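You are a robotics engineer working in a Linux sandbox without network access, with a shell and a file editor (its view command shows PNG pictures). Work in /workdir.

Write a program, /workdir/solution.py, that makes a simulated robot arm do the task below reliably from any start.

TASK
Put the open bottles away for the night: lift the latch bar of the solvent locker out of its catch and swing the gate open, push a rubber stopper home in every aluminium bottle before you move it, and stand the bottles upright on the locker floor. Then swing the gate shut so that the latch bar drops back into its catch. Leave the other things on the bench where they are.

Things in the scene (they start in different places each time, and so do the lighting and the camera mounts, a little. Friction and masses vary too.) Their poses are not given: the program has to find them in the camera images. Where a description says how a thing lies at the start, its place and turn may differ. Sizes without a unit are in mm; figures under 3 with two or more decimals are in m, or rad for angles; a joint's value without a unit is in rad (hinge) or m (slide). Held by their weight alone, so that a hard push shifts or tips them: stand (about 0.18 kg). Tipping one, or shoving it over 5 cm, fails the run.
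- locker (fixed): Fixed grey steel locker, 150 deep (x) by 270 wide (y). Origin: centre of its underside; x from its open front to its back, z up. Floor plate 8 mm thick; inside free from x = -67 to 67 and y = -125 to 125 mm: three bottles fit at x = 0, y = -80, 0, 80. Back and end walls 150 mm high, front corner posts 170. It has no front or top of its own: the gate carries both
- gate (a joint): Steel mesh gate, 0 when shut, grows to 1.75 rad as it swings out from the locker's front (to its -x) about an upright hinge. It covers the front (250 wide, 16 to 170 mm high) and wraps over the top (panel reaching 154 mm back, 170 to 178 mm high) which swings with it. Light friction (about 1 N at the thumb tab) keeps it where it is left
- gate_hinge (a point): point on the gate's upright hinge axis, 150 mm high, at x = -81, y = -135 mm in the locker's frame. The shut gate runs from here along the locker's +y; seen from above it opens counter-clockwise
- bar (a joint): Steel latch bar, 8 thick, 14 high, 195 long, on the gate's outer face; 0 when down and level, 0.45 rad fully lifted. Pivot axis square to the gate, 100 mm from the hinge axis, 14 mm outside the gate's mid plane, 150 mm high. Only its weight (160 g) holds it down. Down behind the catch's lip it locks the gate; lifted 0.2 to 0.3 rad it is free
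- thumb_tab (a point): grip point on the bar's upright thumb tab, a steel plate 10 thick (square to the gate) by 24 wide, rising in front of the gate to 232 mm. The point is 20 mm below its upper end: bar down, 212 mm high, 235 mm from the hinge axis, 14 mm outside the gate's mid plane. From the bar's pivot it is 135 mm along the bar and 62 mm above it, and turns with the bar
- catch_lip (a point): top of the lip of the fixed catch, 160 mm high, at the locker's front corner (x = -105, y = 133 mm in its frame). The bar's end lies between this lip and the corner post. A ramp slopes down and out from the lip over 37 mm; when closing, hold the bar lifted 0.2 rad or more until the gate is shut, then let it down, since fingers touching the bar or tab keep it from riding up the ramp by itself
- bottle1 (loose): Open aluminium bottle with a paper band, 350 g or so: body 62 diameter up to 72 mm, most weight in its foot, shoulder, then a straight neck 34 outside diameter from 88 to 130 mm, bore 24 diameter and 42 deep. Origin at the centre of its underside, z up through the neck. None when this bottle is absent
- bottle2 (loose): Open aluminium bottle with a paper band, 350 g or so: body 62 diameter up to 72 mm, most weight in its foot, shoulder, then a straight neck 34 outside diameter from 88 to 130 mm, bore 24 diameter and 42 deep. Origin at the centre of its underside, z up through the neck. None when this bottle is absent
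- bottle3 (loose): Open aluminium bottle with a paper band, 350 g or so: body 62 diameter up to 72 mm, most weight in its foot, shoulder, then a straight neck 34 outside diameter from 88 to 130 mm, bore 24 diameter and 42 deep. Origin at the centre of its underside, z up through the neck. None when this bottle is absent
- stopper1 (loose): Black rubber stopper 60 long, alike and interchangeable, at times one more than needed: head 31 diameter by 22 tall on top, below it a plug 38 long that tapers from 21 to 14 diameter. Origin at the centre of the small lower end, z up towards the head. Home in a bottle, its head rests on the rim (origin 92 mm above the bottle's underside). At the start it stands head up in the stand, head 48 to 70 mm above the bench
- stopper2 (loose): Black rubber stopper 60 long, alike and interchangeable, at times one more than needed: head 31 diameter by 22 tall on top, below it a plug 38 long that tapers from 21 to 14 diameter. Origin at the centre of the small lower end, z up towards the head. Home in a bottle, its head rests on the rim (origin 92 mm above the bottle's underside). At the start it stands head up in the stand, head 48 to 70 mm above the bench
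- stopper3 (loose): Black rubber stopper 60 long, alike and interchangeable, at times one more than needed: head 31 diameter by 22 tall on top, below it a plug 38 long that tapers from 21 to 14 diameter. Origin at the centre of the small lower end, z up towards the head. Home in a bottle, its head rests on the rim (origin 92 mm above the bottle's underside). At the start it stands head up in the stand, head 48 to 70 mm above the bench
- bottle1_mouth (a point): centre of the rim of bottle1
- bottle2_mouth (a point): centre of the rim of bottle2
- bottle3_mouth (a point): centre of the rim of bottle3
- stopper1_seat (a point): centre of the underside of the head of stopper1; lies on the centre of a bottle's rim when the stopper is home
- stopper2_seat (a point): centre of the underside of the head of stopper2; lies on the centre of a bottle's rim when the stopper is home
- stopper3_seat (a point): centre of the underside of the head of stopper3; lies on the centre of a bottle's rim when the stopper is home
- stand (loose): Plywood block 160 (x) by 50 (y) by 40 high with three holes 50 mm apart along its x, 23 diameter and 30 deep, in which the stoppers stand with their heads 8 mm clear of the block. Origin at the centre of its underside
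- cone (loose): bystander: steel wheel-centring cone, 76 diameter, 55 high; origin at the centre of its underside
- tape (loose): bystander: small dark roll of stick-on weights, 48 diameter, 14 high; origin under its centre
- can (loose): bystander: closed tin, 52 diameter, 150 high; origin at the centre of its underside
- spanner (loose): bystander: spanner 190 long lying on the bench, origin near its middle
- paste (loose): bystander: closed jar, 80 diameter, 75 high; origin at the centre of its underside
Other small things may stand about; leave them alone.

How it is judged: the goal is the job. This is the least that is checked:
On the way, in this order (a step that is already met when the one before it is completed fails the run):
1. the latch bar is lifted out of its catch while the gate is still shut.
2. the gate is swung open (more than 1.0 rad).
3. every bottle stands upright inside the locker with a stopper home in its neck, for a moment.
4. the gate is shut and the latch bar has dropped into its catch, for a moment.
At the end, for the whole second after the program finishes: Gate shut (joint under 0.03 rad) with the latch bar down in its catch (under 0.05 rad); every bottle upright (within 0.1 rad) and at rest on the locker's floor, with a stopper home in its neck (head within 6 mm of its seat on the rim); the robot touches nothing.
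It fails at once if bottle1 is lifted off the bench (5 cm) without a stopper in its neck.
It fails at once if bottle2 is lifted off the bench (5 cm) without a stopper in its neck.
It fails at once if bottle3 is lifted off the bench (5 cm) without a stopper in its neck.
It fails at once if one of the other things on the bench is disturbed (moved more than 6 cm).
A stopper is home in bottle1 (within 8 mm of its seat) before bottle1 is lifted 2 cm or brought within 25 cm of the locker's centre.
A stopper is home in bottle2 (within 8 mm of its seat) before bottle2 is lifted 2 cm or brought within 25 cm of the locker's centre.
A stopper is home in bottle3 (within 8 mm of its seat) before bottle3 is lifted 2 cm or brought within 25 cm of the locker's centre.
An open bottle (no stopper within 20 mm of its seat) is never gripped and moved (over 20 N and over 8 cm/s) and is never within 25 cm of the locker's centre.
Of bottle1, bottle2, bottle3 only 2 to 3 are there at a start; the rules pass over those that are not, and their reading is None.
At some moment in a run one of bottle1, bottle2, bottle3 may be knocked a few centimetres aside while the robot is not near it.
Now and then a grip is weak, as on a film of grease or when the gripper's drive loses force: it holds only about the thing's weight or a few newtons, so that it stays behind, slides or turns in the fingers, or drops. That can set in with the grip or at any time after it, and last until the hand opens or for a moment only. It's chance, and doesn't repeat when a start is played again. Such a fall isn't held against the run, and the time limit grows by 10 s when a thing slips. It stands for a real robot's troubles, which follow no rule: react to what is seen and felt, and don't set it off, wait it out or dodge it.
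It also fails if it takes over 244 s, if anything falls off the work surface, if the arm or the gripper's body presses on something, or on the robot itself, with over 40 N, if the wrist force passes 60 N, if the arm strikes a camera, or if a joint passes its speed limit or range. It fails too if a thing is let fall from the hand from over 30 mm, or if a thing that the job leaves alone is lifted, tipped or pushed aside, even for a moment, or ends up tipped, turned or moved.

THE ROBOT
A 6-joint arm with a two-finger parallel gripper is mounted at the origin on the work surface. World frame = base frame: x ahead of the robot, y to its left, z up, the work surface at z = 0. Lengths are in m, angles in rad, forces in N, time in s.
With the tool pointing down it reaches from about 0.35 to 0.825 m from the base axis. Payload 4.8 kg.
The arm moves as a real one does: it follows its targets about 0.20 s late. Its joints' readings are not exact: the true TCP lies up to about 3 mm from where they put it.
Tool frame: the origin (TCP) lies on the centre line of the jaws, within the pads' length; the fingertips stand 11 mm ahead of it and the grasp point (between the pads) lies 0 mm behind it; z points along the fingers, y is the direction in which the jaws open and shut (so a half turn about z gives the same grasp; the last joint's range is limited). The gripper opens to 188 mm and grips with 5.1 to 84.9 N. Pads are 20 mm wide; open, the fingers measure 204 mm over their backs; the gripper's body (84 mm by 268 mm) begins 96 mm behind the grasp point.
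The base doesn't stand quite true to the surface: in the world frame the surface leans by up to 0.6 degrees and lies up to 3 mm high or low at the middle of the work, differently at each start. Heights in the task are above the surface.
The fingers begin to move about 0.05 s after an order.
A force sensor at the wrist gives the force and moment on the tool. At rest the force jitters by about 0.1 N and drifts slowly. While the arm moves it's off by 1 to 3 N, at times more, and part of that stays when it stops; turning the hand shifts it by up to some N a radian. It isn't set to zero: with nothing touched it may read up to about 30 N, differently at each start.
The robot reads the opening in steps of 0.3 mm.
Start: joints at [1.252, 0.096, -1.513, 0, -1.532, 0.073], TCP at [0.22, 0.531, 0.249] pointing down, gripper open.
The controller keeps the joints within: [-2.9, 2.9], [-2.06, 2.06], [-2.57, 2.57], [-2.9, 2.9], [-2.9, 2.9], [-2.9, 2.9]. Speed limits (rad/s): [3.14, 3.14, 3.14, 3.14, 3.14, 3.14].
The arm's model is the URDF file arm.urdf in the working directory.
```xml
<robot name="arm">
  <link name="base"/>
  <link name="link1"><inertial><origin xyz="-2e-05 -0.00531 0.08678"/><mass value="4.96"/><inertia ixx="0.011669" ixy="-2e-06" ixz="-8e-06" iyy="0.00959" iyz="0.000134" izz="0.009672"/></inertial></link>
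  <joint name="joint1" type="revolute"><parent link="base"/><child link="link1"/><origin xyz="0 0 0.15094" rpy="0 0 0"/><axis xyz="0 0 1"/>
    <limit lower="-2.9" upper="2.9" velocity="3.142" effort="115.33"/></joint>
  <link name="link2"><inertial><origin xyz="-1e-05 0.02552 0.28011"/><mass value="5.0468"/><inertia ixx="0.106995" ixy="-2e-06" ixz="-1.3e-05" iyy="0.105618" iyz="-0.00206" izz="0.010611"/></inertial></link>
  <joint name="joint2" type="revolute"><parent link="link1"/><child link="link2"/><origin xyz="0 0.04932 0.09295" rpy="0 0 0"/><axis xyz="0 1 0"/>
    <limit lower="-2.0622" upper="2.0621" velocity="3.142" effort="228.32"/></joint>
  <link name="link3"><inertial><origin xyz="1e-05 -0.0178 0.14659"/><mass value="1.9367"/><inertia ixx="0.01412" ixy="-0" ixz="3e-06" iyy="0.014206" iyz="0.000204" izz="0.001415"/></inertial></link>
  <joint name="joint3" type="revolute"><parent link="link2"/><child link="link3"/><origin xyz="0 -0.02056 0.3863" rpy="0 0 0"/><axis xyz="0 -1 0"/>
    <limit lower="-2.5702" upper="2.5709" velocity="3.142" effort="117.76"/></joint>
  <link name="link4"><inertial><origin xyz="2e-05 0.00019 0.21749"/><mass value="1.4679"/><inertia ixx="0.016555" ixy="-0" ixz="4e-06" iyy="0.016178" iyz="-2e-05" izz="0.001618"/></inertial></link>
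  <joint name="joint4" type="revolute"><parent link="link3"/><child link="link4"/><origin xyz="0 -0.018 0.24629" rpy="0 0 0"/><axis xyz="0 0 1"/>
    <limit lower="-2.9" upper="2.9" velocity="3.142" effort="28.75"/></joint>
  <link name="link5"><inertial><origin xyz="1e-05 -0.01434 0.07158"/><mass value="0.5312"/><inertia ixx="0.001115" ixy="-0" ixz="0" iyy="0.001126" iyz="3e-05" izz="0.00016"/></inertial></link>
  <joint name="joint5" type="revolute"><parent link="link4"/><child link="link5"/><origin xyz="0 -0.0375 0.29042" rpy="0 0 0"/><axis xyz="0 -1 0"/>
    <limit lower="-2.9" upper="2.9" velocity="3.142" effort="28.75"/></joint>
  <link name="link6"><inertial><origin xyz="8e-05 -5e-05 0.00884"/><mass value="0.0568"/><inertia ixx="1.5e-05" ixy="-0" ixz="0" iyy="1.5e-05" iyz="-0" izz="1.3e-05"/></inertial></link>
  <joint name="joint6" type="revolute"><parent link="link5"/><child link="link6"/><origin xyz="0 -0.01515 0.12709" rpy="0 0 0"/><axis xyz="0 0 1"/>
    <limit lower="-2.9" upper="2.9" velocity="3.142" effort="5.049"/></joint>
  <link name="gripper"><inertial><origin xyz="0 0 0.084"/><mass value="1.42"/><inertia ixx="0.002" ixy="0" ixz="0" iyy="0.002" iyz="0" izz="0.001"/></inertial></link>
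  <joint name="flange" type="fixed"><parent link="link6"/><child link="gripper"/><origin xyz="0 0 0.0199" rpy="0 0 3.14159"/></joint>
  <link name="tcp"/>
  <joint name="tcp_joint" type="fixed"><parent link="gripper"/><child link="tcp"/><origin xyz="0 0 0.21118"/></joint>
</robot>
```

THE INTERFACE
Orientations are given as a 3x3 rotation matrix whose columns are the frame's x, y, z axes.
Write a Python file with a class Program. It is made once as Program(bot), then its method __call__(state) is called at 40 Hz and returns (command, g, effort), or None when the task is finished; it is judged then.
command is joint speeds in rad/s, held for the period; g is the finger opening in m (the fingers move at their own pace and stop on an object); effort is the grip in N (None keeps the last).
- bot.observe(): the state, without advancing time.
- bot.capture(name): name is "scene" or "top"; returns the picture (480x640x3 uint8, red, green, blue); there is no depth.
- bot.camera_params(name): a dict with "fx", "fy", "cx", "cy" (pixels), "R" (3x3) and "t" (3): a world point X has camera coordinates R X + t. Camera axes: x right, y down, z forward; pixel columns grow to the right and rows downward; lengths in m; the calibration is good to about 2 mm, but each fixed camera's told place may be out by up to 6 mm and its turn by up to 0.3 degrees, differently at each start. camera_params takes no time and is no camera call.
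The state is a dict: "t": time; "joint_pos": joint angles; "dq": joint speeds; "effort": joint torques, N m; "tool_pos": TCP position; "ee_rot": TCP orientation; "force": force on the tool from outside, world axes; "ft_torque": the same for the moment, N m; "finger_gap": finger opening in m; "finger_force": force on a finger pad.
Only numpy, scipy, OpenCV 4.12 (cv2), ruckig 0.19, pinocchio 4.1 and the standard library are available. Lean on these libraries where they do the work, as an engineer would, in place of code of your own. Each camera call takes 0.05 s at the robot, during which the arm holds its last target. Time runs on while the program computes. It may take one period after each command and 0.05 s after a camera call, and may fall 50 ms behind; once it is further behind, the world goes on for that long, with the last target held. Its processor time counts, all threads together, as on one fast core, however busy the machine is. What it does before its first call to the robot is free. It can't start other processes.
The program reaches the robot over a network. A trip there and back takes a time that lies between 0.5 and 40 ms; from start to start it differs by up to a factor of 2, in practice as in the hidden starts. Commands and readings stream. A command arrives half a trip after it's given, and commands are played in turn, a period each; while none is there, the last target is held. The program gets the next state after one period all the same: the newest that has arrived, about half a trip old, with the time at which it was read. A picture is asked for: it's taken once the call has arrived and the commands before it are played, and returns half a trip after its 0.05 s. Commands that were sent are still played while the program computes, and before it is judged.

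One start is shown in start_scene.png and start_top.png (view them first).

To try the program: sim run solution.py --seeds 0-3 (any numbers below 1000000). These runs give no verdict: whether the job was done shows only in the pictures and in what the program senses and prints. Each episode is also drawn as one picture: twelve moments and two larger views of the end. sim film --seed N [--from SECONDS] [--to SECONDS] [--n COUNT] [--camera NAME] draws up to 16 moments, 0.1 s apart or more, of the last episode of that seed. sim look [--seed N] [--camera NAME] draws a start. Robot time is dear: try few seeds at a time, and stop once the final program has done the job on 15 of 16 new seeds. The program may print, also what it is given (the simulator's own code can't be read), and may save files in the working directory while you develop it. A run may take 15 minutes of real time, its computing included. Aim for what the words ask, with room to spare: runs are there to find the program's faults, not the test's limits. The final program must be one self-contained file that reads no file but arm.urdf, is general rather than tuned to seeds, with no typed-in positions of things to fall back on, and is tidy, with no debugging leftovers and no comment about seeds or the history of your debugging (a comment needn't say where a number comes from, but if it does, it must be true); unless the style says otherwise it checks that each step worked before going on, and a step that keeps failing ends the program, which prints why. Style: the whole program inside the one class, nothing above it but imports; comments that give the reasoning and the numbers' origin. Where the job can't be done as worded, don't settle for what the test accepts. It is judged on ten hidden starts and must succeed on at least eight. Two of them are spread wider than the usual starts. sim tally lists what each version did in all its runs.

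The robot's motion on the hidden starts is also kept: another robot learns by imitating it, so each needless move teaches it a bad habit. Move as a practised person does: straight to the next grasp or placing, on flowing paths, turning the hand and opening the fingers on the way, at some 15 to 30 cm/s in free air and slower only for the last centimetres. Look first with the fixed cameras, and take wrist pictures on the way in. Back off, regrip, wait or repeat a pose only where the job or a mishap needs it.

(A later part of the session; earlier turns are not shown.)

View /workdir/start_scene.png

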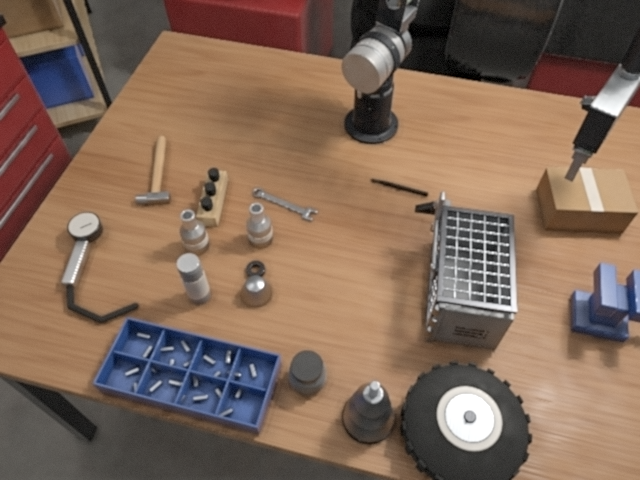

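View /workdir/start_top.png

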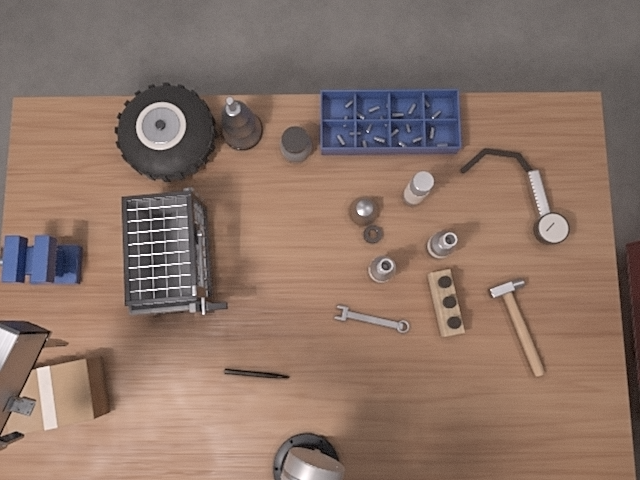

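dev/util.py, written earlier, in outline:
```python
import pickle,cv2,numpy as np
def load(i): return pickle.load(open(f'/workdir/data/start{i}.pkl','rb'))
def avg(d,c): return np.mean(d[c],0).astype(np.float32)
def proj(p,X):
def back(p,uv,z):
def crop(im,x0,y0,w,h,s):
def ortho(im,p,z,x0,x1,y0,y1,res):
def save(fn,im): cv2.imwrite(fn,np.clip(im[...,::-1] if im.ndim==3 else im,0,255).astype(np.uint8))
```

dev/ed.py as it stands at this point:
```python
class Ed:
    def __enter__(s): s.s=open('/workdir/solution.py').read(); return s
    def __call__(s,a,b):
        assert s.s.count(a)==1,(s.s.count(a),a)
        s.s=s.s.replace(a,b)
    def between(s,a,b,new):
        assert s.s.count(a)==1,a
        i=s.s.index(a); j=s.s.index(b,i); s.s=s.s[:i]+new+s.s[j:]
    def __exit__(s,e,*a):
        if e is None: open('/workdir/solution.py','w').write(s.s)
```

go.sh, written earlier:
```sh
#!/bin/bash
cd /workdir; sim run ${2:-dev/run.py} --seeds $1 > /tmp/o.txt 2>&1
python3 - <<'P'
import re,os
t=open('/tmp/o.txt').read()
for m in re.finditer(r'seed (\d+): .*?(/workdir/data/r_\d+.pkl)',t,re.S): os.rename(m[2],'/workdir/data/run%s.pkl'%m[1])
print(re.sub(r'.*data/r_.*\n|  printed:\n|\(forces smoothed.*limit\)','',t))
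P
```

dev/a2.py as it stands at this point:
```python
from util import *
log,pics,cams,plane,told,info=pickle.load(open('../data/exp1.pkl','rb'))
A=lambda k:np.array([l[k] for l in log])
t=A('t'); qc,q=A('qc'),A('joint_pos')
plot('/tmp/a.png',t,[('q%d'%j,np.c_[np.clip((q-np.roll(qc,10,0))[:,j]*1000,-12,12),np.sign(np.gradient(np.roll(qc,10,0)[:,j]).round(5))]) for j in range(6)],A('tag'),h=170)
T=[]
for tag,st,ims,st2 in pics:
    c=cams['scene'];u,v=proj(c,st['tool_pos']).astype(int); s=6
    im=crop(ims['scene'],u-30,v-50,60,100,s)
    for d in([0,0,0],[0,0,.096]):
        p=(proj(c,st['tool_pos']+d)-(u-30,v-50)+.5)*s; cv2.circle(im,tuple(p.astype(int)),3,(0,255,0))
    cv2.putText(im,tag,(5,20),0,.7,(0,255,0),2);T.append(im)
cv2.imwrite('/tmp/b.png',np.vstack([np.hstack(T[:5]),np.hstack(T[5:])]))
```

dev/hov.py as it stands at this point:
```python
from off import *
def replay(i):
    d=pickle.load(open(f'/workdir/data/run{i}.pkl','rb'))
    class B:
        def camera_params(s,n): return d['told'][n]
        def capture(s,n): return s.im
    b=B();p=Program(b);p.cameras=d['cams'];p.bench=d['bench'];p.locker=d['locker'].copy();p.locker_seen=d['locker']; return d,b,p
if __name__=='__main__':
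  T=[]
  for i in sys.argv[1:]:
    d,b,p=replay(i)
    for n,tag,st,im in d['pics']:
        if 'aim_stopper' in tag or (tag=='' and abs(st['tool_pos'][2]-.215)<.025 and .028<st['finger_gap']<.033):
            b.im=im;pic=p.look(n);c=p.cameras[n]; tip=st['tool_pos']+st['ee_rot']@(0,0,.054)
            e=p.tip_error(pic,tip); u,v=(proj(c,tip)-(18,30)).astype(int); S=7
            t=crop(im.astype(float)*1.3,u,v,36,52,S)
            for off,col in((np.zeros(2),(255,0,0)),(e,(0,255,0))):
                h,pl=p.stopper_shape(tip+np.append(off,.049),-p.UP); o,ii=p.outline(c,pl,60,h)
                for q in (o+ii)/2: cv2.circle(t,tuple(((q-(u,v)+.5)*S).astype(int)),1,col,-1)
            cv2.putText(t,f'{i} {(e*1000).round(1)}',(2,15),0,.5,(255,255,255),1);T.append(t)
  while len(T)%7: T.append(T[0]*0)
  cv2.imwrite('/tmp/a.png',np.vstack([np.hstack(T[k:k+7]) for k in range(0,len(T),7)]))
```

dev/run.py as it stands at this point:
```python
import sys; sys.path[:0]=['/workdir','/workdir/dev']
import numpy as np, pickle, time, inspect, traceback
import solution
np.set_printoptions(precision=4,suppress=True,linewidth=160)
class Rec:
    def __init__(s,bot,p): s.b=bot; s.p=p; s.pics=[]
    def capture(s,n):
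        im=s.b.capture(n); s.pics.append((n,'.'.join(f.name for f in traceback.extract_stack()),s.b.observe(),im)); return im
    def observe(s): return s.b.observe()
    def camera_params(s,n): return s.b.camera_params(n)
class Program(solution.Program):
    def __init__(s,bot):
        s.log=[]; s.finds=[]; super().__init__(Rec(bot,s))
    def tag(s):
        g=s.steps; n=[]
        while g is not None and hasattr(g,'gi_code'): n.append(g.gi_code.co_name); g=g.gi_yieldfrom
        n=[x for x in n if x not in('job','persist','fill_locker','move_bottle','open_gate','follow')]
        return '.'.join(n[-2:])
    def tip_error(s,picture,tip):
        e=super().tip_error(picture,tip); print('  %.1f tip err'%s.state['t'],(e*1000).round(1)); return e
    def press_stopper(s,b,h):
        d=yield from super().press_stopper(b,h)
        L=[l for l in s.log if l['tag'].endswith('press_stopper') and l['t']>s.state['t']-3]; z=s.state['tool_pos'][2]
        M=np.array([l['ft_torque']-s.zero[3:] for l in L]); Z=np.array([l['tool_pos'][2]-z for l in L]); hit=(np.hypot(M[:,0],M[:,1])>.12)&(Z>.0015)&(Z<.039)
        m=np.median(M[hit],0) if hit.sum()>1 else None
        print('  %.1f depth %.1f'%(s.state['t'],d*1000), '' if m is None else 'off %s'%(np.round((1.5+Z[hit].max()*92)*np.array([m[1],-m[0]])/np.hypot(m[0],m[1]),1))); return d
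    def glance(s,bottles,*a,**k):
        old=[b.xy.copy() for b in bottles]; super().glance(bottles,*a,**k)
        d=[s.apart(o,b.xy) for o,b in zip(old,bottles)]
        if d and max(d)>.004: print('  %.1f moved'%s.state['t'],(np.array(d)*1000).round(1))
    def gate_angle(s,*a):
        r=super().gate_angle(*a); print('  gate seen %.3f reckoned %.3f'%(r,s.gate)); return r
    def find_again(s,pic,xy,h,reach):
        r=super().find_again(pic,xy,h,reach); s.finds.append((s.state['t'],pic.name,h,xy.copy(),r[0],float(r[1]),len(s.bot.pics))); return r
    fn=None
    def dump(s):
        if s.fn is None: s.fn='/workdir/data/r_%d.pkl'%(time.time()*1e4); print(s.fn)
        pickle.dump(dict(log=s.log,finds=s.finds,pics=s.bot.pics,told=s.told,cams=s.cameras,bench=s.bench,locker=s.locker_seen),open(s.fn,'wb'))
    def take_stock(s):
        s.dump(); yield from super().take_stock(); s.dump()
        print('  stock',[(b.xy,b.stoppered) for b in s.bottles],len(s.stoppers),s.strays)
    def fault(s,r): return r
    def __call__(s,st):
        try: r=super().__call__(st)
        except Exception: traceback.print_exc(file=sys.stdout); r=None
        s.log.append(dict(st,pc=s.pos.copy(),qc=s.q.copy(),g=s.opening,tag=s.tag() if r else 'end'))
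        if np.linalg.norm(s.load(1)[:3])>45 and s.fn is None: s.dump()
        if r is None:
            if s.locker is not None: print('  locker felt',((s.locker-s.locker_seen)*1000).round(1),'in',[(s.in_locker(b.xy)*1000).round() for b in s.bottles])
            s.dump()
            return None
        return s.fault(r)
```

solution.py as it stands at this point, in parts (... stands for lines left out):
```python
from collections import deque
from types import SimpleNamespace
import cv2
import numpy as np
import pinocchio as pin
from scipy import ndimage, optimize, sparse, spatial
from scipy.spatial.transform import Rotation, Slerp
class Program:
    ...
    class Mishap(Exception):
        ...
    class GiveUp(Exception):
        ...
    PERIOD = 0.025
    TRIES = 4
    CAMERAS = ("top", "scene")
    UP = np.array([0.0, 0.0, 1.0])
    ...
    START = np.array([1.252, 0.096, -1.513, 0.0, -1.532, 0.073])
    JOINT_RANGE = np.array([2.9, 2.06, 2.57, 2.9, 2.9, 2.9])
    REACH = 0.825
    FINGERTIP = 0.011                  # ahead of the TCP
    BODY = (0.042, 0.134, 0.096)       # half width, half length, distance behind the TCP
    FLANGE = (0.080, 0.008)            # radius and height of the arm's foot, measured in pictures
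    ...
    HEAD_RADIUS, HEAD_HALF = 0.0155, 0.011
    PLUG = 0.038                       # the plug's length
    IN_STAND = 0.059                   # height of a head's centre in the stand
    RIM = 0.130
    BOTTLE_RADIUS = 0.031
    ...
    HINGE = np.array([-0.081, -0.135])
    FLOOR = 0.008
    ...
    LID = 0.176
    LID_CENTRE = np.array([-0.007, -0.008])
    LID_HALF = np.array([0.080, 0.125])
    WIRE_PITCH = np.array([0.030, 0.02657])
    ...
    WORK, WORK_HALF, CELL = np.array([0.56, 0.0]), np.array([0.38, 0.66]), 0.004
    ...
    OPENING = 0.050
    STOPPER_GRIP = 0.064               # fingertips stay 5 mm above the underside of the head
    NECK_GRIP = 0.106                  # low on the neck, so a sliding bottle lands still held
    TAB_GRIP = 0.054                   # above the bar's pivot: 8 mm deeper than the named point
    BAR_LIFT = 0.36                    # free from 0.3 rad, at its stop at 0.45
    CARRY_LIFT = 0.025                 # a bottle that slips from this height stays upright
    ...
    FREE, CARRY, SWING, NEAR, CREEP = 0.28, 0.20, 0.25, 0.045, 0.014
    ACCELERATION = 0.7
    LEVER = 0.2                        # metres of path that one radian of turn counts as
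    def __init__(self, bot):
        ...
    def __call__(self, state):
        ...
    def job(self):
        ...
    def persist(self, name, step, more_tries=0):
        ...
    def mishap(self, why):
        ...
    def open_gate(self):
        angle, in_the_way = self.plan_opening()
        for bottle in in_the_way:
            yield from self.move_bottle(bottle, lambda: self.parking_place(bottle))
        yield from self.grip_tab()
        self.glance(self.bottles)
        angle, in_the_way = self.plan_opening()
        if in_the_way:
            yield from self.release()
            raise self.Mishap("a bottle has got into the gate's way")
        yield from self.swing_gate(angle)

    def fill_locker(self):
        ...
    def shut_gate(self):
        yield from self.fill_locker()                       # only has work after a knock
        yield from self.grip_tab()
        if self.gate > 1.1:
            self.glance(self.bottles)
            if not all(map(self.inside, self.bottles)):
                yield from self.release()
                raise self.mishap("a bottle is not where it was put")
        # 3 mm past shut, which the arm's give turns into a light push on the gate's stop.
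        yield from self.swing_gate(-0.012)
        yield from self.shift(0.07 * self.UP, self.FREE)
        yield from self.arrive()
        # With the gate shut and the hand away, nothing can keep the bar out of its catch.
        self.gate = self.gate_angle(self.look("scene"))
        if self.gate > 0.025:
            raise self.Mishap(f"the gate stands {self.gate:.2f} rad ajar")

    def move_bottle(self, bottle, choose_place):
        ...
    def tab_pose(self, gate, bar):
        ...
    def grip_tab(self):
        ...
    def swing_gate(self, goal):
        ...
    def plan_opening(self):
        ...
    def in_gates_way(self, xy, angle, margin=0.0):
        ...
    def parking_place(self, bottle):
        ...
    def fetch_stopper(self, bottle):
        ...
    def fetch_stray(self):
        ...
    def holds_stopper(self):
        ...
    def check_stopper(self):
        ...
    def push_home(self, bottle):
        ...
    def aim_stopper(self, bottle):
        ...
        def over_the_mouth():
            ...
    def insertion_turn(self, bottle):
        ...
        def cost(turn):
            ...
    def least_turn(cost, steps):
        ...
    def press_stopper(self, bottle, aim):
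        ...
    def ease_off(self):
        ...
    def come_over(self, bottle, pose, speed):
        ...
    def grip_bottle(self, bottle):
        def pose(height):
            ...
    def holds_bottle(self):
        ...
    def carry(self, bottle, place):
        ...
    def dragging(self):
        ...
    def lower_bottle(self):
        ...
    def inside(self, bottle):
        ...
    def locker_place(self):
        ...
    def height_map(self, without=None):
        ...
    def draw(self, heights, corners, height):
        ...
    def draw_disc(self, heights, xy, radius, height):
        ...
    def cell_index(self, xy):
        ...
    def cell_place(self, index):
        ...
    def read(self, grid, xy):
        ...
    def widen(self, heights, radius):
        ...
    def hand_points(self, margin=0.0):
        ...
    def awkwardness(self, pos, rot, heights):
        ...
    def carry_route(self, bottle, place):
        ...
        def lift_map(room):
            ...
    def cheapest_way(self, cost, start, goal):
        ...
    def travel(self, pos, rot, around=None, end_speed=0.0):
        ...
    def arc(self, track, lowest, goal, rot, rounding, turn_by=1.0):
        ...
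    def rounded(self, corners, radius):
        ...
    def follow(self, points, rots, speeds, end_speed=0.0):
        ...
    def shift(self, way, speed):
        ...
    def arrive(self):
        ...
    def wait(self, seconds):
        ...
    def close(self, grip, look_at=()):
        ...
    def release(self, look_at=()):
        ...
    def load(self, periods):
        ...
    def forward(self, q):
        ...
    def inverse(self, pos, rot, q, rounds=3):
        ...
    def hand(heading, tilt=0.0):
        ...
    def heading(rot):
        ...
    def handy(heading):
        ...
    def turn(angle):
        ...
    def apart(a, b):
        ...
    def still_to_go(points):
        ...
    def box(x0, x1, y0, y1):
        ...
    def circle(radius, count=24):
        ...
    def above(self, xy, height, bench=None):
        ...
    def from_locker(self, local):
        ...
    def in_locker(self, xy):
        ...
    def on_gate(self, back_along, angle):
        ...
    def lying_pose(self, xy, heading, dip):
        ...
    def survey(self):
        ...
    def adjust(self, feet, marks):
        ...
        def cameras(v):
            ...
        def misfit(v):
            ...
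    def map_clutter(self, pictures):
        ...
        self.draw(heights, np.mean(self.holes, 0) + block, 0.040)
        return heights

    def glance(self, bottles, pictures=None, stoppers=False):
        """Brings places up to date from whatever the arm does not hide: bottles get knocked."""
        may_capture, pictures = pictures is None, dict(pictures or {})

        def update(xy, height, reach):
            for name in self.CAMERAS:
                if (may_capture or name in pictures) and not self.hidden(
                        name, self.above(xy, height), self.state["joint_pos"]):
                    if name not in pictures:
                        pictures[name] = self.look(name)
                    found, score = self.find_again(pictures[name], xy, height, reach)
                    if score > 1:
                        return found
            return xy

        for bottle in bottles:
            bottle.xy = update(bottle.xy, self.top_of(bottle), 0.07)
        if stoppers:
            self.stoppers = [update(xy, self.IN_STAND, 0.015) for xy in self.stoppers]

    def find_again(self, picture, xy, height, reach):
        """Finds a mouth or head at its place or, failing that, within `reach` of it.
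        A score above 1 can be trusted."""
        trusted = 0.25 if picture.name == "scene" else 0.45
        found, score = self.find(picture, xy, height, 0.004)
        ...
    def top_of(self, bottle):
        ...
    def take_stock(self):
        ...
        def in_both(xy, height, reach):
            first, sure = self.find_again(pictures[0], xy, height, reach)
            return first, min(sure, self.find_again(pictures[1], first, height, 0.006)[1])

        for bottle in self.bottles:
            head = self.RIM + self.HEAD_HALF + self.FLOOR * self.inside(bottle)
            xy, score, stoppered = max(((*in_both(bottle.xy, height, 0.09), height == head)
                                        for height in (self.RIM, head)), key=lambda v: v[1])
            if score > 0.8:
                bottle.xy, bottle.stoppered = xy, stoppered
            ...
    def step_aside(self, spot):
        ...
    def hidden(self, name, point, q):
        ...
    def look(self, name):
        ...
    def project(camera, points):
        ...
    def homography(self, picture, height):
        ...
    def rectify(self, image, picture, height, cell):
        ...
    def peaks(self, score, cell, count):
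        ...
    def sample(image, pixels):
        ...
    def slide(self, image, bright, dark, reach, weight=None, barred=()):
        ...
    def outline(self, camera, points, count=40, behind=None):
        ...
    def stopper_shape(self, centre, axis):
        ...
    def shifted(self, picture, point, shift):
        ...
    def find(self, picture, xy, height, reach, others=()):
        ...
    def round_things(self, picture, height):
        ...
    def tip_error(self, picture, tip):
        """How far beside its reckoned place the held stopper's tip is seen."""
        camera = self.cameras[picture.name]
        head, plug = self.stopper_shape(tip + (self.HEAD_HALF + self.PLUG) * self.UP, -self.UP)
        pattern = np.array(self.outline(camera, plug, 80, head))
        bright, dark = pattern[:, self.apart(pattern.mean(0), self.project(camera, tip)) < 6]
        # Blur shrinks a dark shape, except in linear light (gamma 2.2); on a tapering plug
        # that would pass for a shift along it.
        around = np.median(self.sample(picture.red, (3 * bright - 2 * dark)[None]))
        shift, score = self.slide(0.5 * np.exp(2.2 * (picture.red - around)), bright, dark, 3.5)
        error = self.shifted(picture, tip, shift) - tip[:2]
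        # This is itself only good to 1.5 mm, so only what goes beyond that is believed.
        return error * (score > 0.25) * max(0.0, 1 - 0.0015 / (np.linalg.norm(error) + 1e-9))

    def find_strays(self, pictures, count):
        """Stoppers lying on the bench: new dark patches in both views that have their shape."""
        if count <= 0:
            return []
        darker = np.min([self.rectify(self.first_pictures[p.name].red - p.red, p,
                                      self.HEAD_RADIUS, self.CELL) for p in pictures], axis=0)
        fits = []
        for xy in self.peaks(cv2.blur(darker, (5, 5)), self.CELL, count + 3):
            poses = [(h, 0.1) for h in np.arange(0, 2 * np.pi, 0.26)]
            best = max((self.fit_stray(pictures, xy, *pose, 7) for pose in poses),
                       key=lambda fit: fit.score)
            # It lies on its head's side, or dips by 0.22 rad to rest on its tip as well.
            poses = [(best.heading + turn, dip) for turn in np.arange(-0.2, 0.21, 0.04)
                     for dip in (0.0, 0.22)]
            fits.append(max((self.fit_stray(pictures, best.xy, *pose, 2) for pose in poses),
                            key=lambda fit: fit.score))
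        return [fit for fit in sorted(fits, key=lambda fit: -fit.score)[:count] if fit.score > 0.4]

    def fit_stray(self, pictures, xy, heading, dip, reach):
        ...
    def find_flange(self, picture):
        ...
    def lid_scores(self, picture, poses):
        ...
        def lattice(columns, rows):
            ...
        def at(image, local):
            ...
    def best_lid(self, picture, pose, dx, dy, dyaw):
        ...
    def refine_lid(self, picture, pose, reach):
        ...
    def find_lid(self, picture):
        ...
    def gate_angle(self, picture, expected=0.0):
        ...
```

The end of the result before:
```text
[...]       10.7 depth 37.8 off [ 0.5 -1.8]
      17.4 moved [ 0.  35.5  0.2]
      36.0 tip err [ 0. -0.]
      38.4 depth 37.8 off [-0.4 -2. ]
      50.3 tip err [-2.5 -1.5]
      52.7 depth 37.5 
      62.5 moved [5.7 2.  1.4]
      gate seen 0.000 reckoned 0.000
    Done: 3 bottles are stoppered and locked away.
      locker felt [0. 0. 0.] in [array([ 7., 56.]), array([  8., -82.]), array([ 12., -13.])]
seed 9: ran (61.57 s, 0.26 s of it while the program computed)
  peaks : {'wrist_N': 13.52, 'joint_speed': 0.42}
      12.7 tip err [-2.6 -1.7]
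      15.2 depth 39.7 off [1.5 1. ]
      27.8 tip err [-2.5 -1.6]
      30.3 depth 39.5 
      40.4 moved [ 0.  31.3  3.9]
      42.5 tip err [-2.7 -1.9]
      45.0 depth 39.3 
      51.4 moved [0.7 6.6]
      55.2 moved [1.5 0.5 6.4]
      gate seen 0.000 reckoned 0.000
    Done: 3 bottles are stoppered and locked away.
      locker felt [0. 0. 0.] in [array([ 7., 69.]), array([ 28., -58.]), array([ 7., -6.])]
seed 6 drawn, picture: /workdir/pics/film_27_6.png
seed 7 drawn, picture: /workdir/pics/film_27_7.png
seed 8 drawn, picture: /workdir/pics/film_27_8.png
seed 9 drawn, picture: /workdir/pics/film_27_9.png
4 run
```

```bash
cd /workdir/dev; python3 hov.py 1 2 6 7 8 9; cat > ends.py <<'E'
import cv2,numpy as np,sys,glob,os
T=[]
for s in sys.argv[1:]:
    f=max(glob.glob(f'/workdir/pics/film_*_{s}.png'),key=os.path.getmtime); a=cv2.imread(f)[675:]
    t=np.hstack([a[60:400,60:560],a[110:450,720:1180]]); cv2.putText(t,s,(5,25),0,.9,(0,255,0),2); T.append(t)
if len(T)%2: T.append(T[0]*0)
cv2.imwrite('/tmp/b.png',np.vstack([np.hstack(T[k:k+2]) for k in range(0,len(T),2)]))
E
python3 ends.py 6 7 8 9
cat > fs.py <<'E'
from util import *
import sys,collections
G=collections.defaultdict(list)
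for i in sys.argv[1:]:
    d=pickle.load(open(f'/workdir/data/run{i}.pkl','rb'))
    for t,n,h,a,b,sc,k in d.get('finds',[]):
        G[n,round(h,3)].append((sc,np.linalg.norm(a-b)*1000))
        if sc<1.15 or np.linalg.norm(a-b)>.004: print(i,round(t,1),n,round(h,3),a.round(3),((b-a)*1000).round(1),round(sc,2),k)
for k,v in sorted(G.items()): v=np.array(v); print(k,len(v),np.percentile(v[:,0],[0,10,50]).round(2),np.percentile(v[:,1],[50,90]).round(1))
E
python3 fs.py 6 7 8 9
```

View /tmp/a.png

View /tmp/b.png

```text
6 23.1 scene 0.141 [ 0.445 -0.116] [ 5.2 14.6] 2.74 9
6 37.1 top 0.141 [ 0.488 -0.247] [ 5.3 -3.5] 0.41 15
6 37.1 scene 0.141 [ 0.493 -0.251] [-6.3 -3.6] 0.46 15
6 37.1 top 0.13 [0.631 0.273] [-1.7  1.5] 0.98 15
6 37.1 top 0.141 [ 0.525 -0.097] [ 5.3 -2. ] 0.47 15
6 37.1 scene 0.141 [ 0.53  -0.099] [-5.2 -5.9] 0.35 15
6 37.1 top 0.059 [ 0.514 -0.399] [0.5 0.7] 0.45 15
6 37.1 scene 0.059 [ 0.514 -0.399] [-2.4 -1.9] 0.9 15
6 54.8 top 0.149 [0.555 0.274] [ 1.6 -0.3] 1.14 22
6 68.9 top 0.149 [0.48  0.276] [3.8 1.2] 0.9 27
6 68.9 top 0.149 [0.555 0.275] [ 1.6 -1. ] 1.12 28
7 26.5 top 0.149 [0.537 0.426] [1.6 0.2] 0.84 9
7 28.7 scene 0.13 [ 0.57 -0.39] [-34.9 -17.9] 1.59 11
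7 32.2 top 0.149 [0.536 0.424] [2.5 2.6] 0.83 12
7 42.4 top 0.149 [0.535 0.425] [3.7 2. ] 0.85 16
7 42.4 top 0.149 [0.46  0.433] [ 1.2 -0.3] 1.15 17
7 48.1 top 0.149 [0.535 0.424] [3.5 2.2] 0.86 19
7 48.1 top 0.149 [0.459 0.43 ] [2. 2.] 1.13 20
7 54.7 top 0.149 [0.535 0.424] [3.7 2. ] 0.85 21
7 58.6 top 0.149 [0.535 0.424] [3.7 2. ] 0.88 23
8 17.4 top 0.141 [ 0.444 -0.084] [ 2.2 35.5] 1.81 8
8 33.5 top 0.149 [0.611 0.28 ] [5.  0.3] 0.72 13
8 39.4 top 0.149 [0.614 0.28 ] [ 1.2 -0.9] 1.12 16
8 48.4 top 0.149 [0.615 0.279] [ 2.2 -1.3] 0.69 20
8 48.4 top 0.149 [0.541 0.276] [5.3 2.9] 0.89 20
8 53.7 top 0.149 [0.614 0.279] [1.9 2. ] 0.69 22
8 53.7 top 0.149 [0.544 0.279] [1.6 0.3] 1.0 23
8 58.6 top 0.149 [0.614 0.28 ] [ 1.5 -1.8] 1.11 24
8 62.5 top 0.149 [0.47  0.272] [ 5.3 -1.9] 1.1 26
8 62.5 top 0.149 [0.615 0.278] [1.4 0.3] 0.66 26
8 62.5 top 0.149 [0.545 0.278] [1.9 0.8] 0.93 27
9 25.6 top 0.149 [0.602 0.357] [ 5.  -0.8] 0.97 8
9 31.3 top 0.149 [0.602 0.356] [ 5.2 -2.2] 0.79 12
9 40.4 top 0.149 [0.603 0.356] [ 5.5 -4.5] 0.32 15
9 40.4 scene 0.149 [0.603 0.356] [-23.6  20.6] 1.82 16
9 40.4 top 0.149 [0.526 0.353] [ 3.7 -1.3] 1.1 16
9 42.5 scene 0.149 [0.529 0.352] [-6.4  3.2] 0.75 17
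9 46.0 top 0.149 [0.58  0.377] [ 5.4 -0.7] 0.78 18
9 46.0 top 0.149 [0.529 0.352] [0. 0.] 1.13 19
9 51.4 top 0.149 [0.58  0.377] [5.4 0.2] 0.71 20
9 51.4 scene 0.149 [0.529 0.352] [-5.7  3.4] 1.83 21
9 55.2 top 0.149 [0.453 0.348] [ 5.2 -0.8] 0.95 22
9 55.2 top 0.149 [0.579 0.376] [-3.5 -0.7] 0.43 23
9 55.2 top 0.149 [0.524 0.355] [ 5.4 -3.5] 1.12 23
('scene', 0.059) 3 [0.9  1.34 3.11] [0.6 2.6]
('scene', 0.13) 38 [1.23 1.46 1.92] [0.4 0.8]
('scene', np.float64(0.141)) 4 [0.35 0.39 1.53] [ 7.5 13.2]
('scene', np.float64(0.149)) 41 [0.75 1.39 1.66] [1.5 3.2]
('top', 0.059) 19 [0.45 1.46 1.89] [0.8 1.9]
('top', 0.13) 54 [0.98 1.95 2.18] [0.2 0.6]
('top', np.float64(0.141)) 4 [0.41 0.43 0.96] [ 6.  26.8]
('top', np.float64(0.149)) 42 [0.32 0.7  1.05] [2.7 5.6]
```

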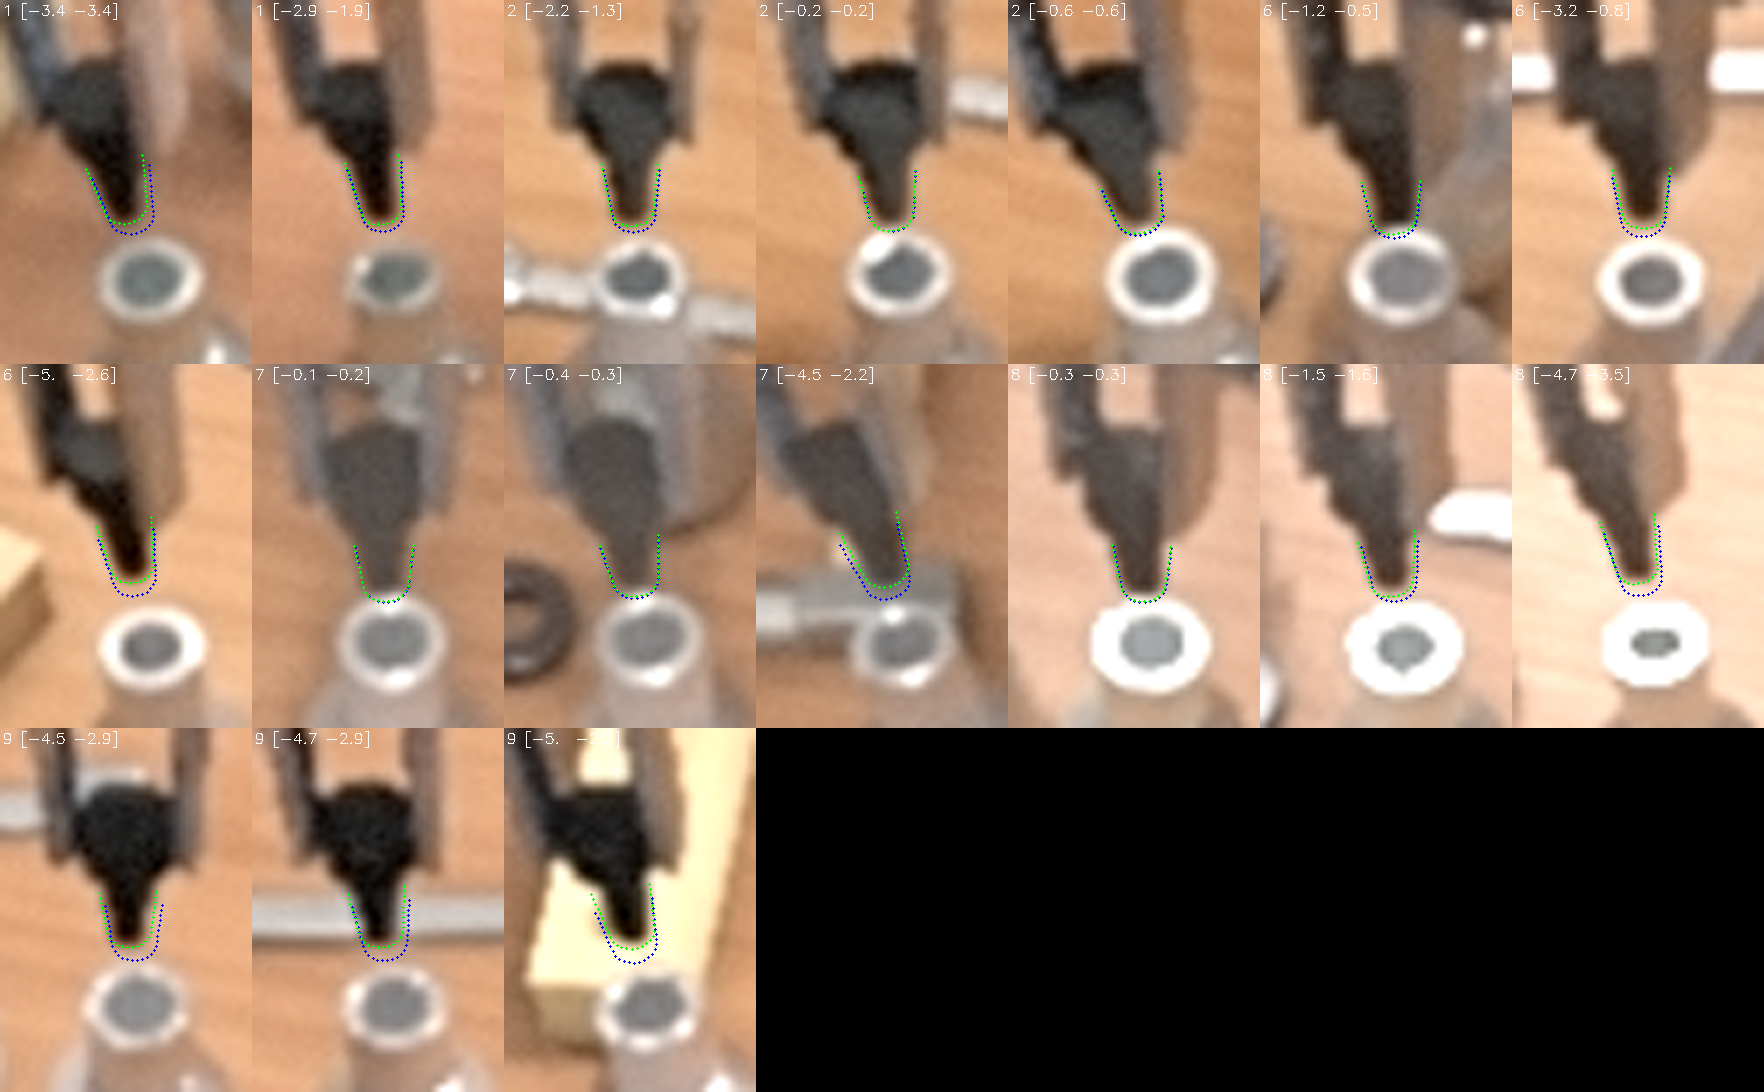

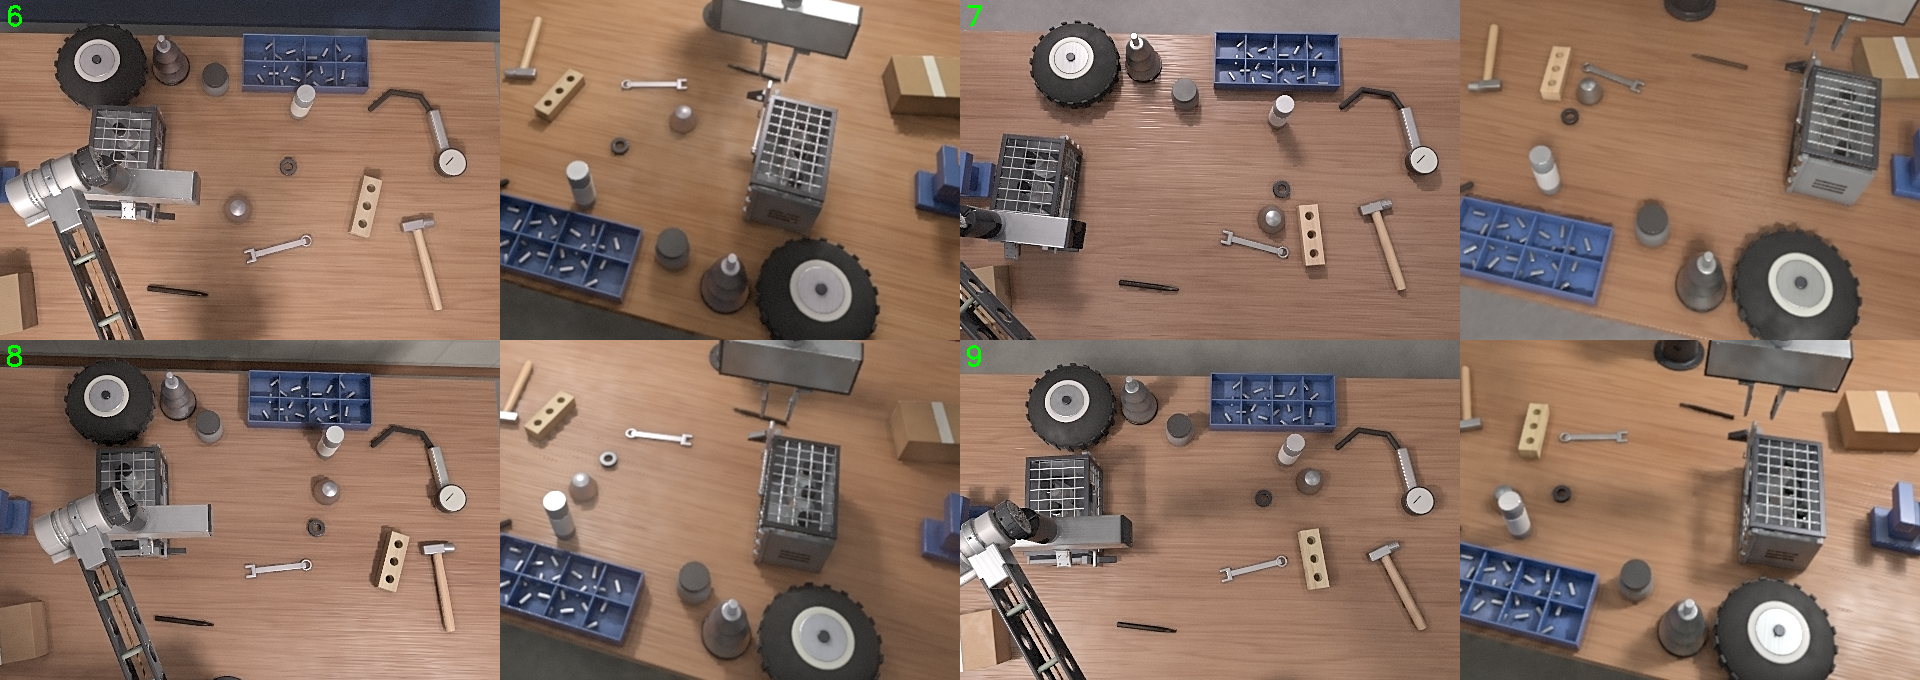

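```bash
cd /workdir/dev; python3 - <<'E'
from ed import Ed
with Ed() as rep:
    rep.between("        error = self.shifted(picture, tip, shift)","    def find_strays",'''        if score < 0.25:
            return np.zeros(2)
        # Against where plugs were felt to touch the bore, this is good to 1 mm across the line
        # of sight; along it, it reads 2 mm too far, give or take 2.5. Only the excess counts.
        x, y = tip[:2] + (camera["R"].T @ camera["t"])[:2]
        sight = self.turn(np.arctan2(y, x))
        error = (self.shifted(picture, tip, shift) - tip[:2]) @ sight - (0.002, 0)
        return sight @ (np.sign(error) * np.maximum(np.abs(error) - (0.0025, 0.001), 0))

''')
    rep('''        def update(xy, height, reach):
            for name in self.CAMERAS:
''','''        def update(xy, height, reach, cameras):
            for name in cameras:
''')
    rep('''        for bottle in bottles:
            bottle.xy = update(bottle.xy, self.top_of(bottle), 0.07)
        if stoppers:
            self.stoppers = [update(xy, self.IN_STAND, 0.015) for xy in self.stoppers]
''','''        # From the side a head stands out even in the dark locker; from above, the heads in
        # the stand do not overlap.
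        for bottle in bottles:
            xy = update(bottle.xy, self.top_of(bottle), 0.07, ("scene", "top"))
            # Where the hand has set a bottle down is known better than it is seen.
            if not bottle.stoppered or self.apart(xy, bottle.xy) > 0.005:
                bottle.xy = xy
        if stoppers:
            self.stoppers = [update(xy, self.IN_STAND, 0.015, ("top",)) for xy in self.stoppers]
''')
    rep('''            first, sure = self.find_again(pictures[0], xy, height, reach)
            return first, min(sure, self.find_again(pictures[1], first, height, 0.006)[1])
''','''            first, second = pictures if height == self.IN_STAND else pictures[::-1]
            found, score = self.find_again(first, xy, height, reach)
            confirmed = self.find_again(second, found, height, 0.006)[1]
            return found, np.sqrt(max(score, 0) * max(confirmed, 0))
''')
    rep("if score > 0.8:\n                bottle.xy,","if score > 0.85:\n                bottle.xy,")
s=open('run.py').read()
s=s.replace("            s.dump()\n            return None","            s.bot.capture('top'); s.dump()\n            return None")
open('run.py','w').write(s)
E
cat > fault.py <<'E'
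import sys; sys.path[:0]=['/workdir','/workdir/dev']
import run,json
class Program(run.Program):
    plan=json.load(open('/workdir/dev/fault.json')); cur=None; count={}; until=-1
    def fault(s,r):
        t=s.state['t']; tag=s.tag(); key=next((k for k in('swing_gate','come_over','carry','press_stopper') if k in tag),None)
        if key=='come_over' and s.held is None: key=None
        if key!=s.cur:
            s.cur=key; s.t0=t; s.count[key]=s.count.get(key,0)+1
        for f in s.plan:
            if f[0]==key and f[1]==s.count[key] and t-s.t0>f[2] and len(f)==4:
                f.append(1); s.until=t+f[3]; s.w=s.state['finger_gap']+.004; print('  %.1f INJECT'%t,f)
        if t<s.until and r[1]==0: return r[0],s.w,r[2]
        return r
E
echo '[["swing_gate",1,0.3,0.7],["come_over",1,1.1,0.3],["carry",1,1.6,0.3],["carry",3,0.05,0.6],["swing_gate",3,1.6,0.5]]' > fault.json; ./go.sh 3 dev/fault.py
```

```text
seed 3: ran (35.63 s, 0.78 s of it while the program computed)
  peaks : {'wrist_N': 12.08, 'joint_speed': 0.37}
      3.4 INJECT ['swing_gate', 1, 0.3, 0.7, 1]
    4.6 s, opening the gate: the tab slipped out of the fingers
      gate seen 0.000 reckoned 0.043
      stock [(array([ 0.5318, -0.1811]), False), (array([ 0.4126, -0.2337]), False), (array([ 0.6439, -0.3148]), False)] 3 []
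      17.0 INJECT ['come_over', 1, 1.1, 0.3, 1]
    17.5 s, filling the locker: the stopper slipped out of the fingers
      gate seen 1.495 reckoned 1.489
      stock [(array([ 0.5318, -0.1811]), False), (array([ 0.4127, -0.234 ]), False), (array([ 0.6439, -0.3148]), False)] 2 [namespace(xy=array([ 0.5711, -0.2576]), heading=np.float64(2.12), dip=0.22, score=np.float32(0.56948435))]
      23.8 tip err [0. 0.]
      26.2 depth 37.7 
      29.0 INJECT ['carry', 1, 1.6, 0.3, 1]
      31.5 moved [ 0.2 55.8]
    31.8 s, filling the locker: the bottle slipped out of the fingers
      gate seen 1.495 reckoned 1.495
    Giving up: a bottle is no longer seen standing
      locker felt [0. 0. 0.] in [array([-300.,  105.]), array([-624.,   43.]), array([-656., -170.])]
seed 3 drawn, picture: /workdir/pics/film_28_3.png
1 run
```

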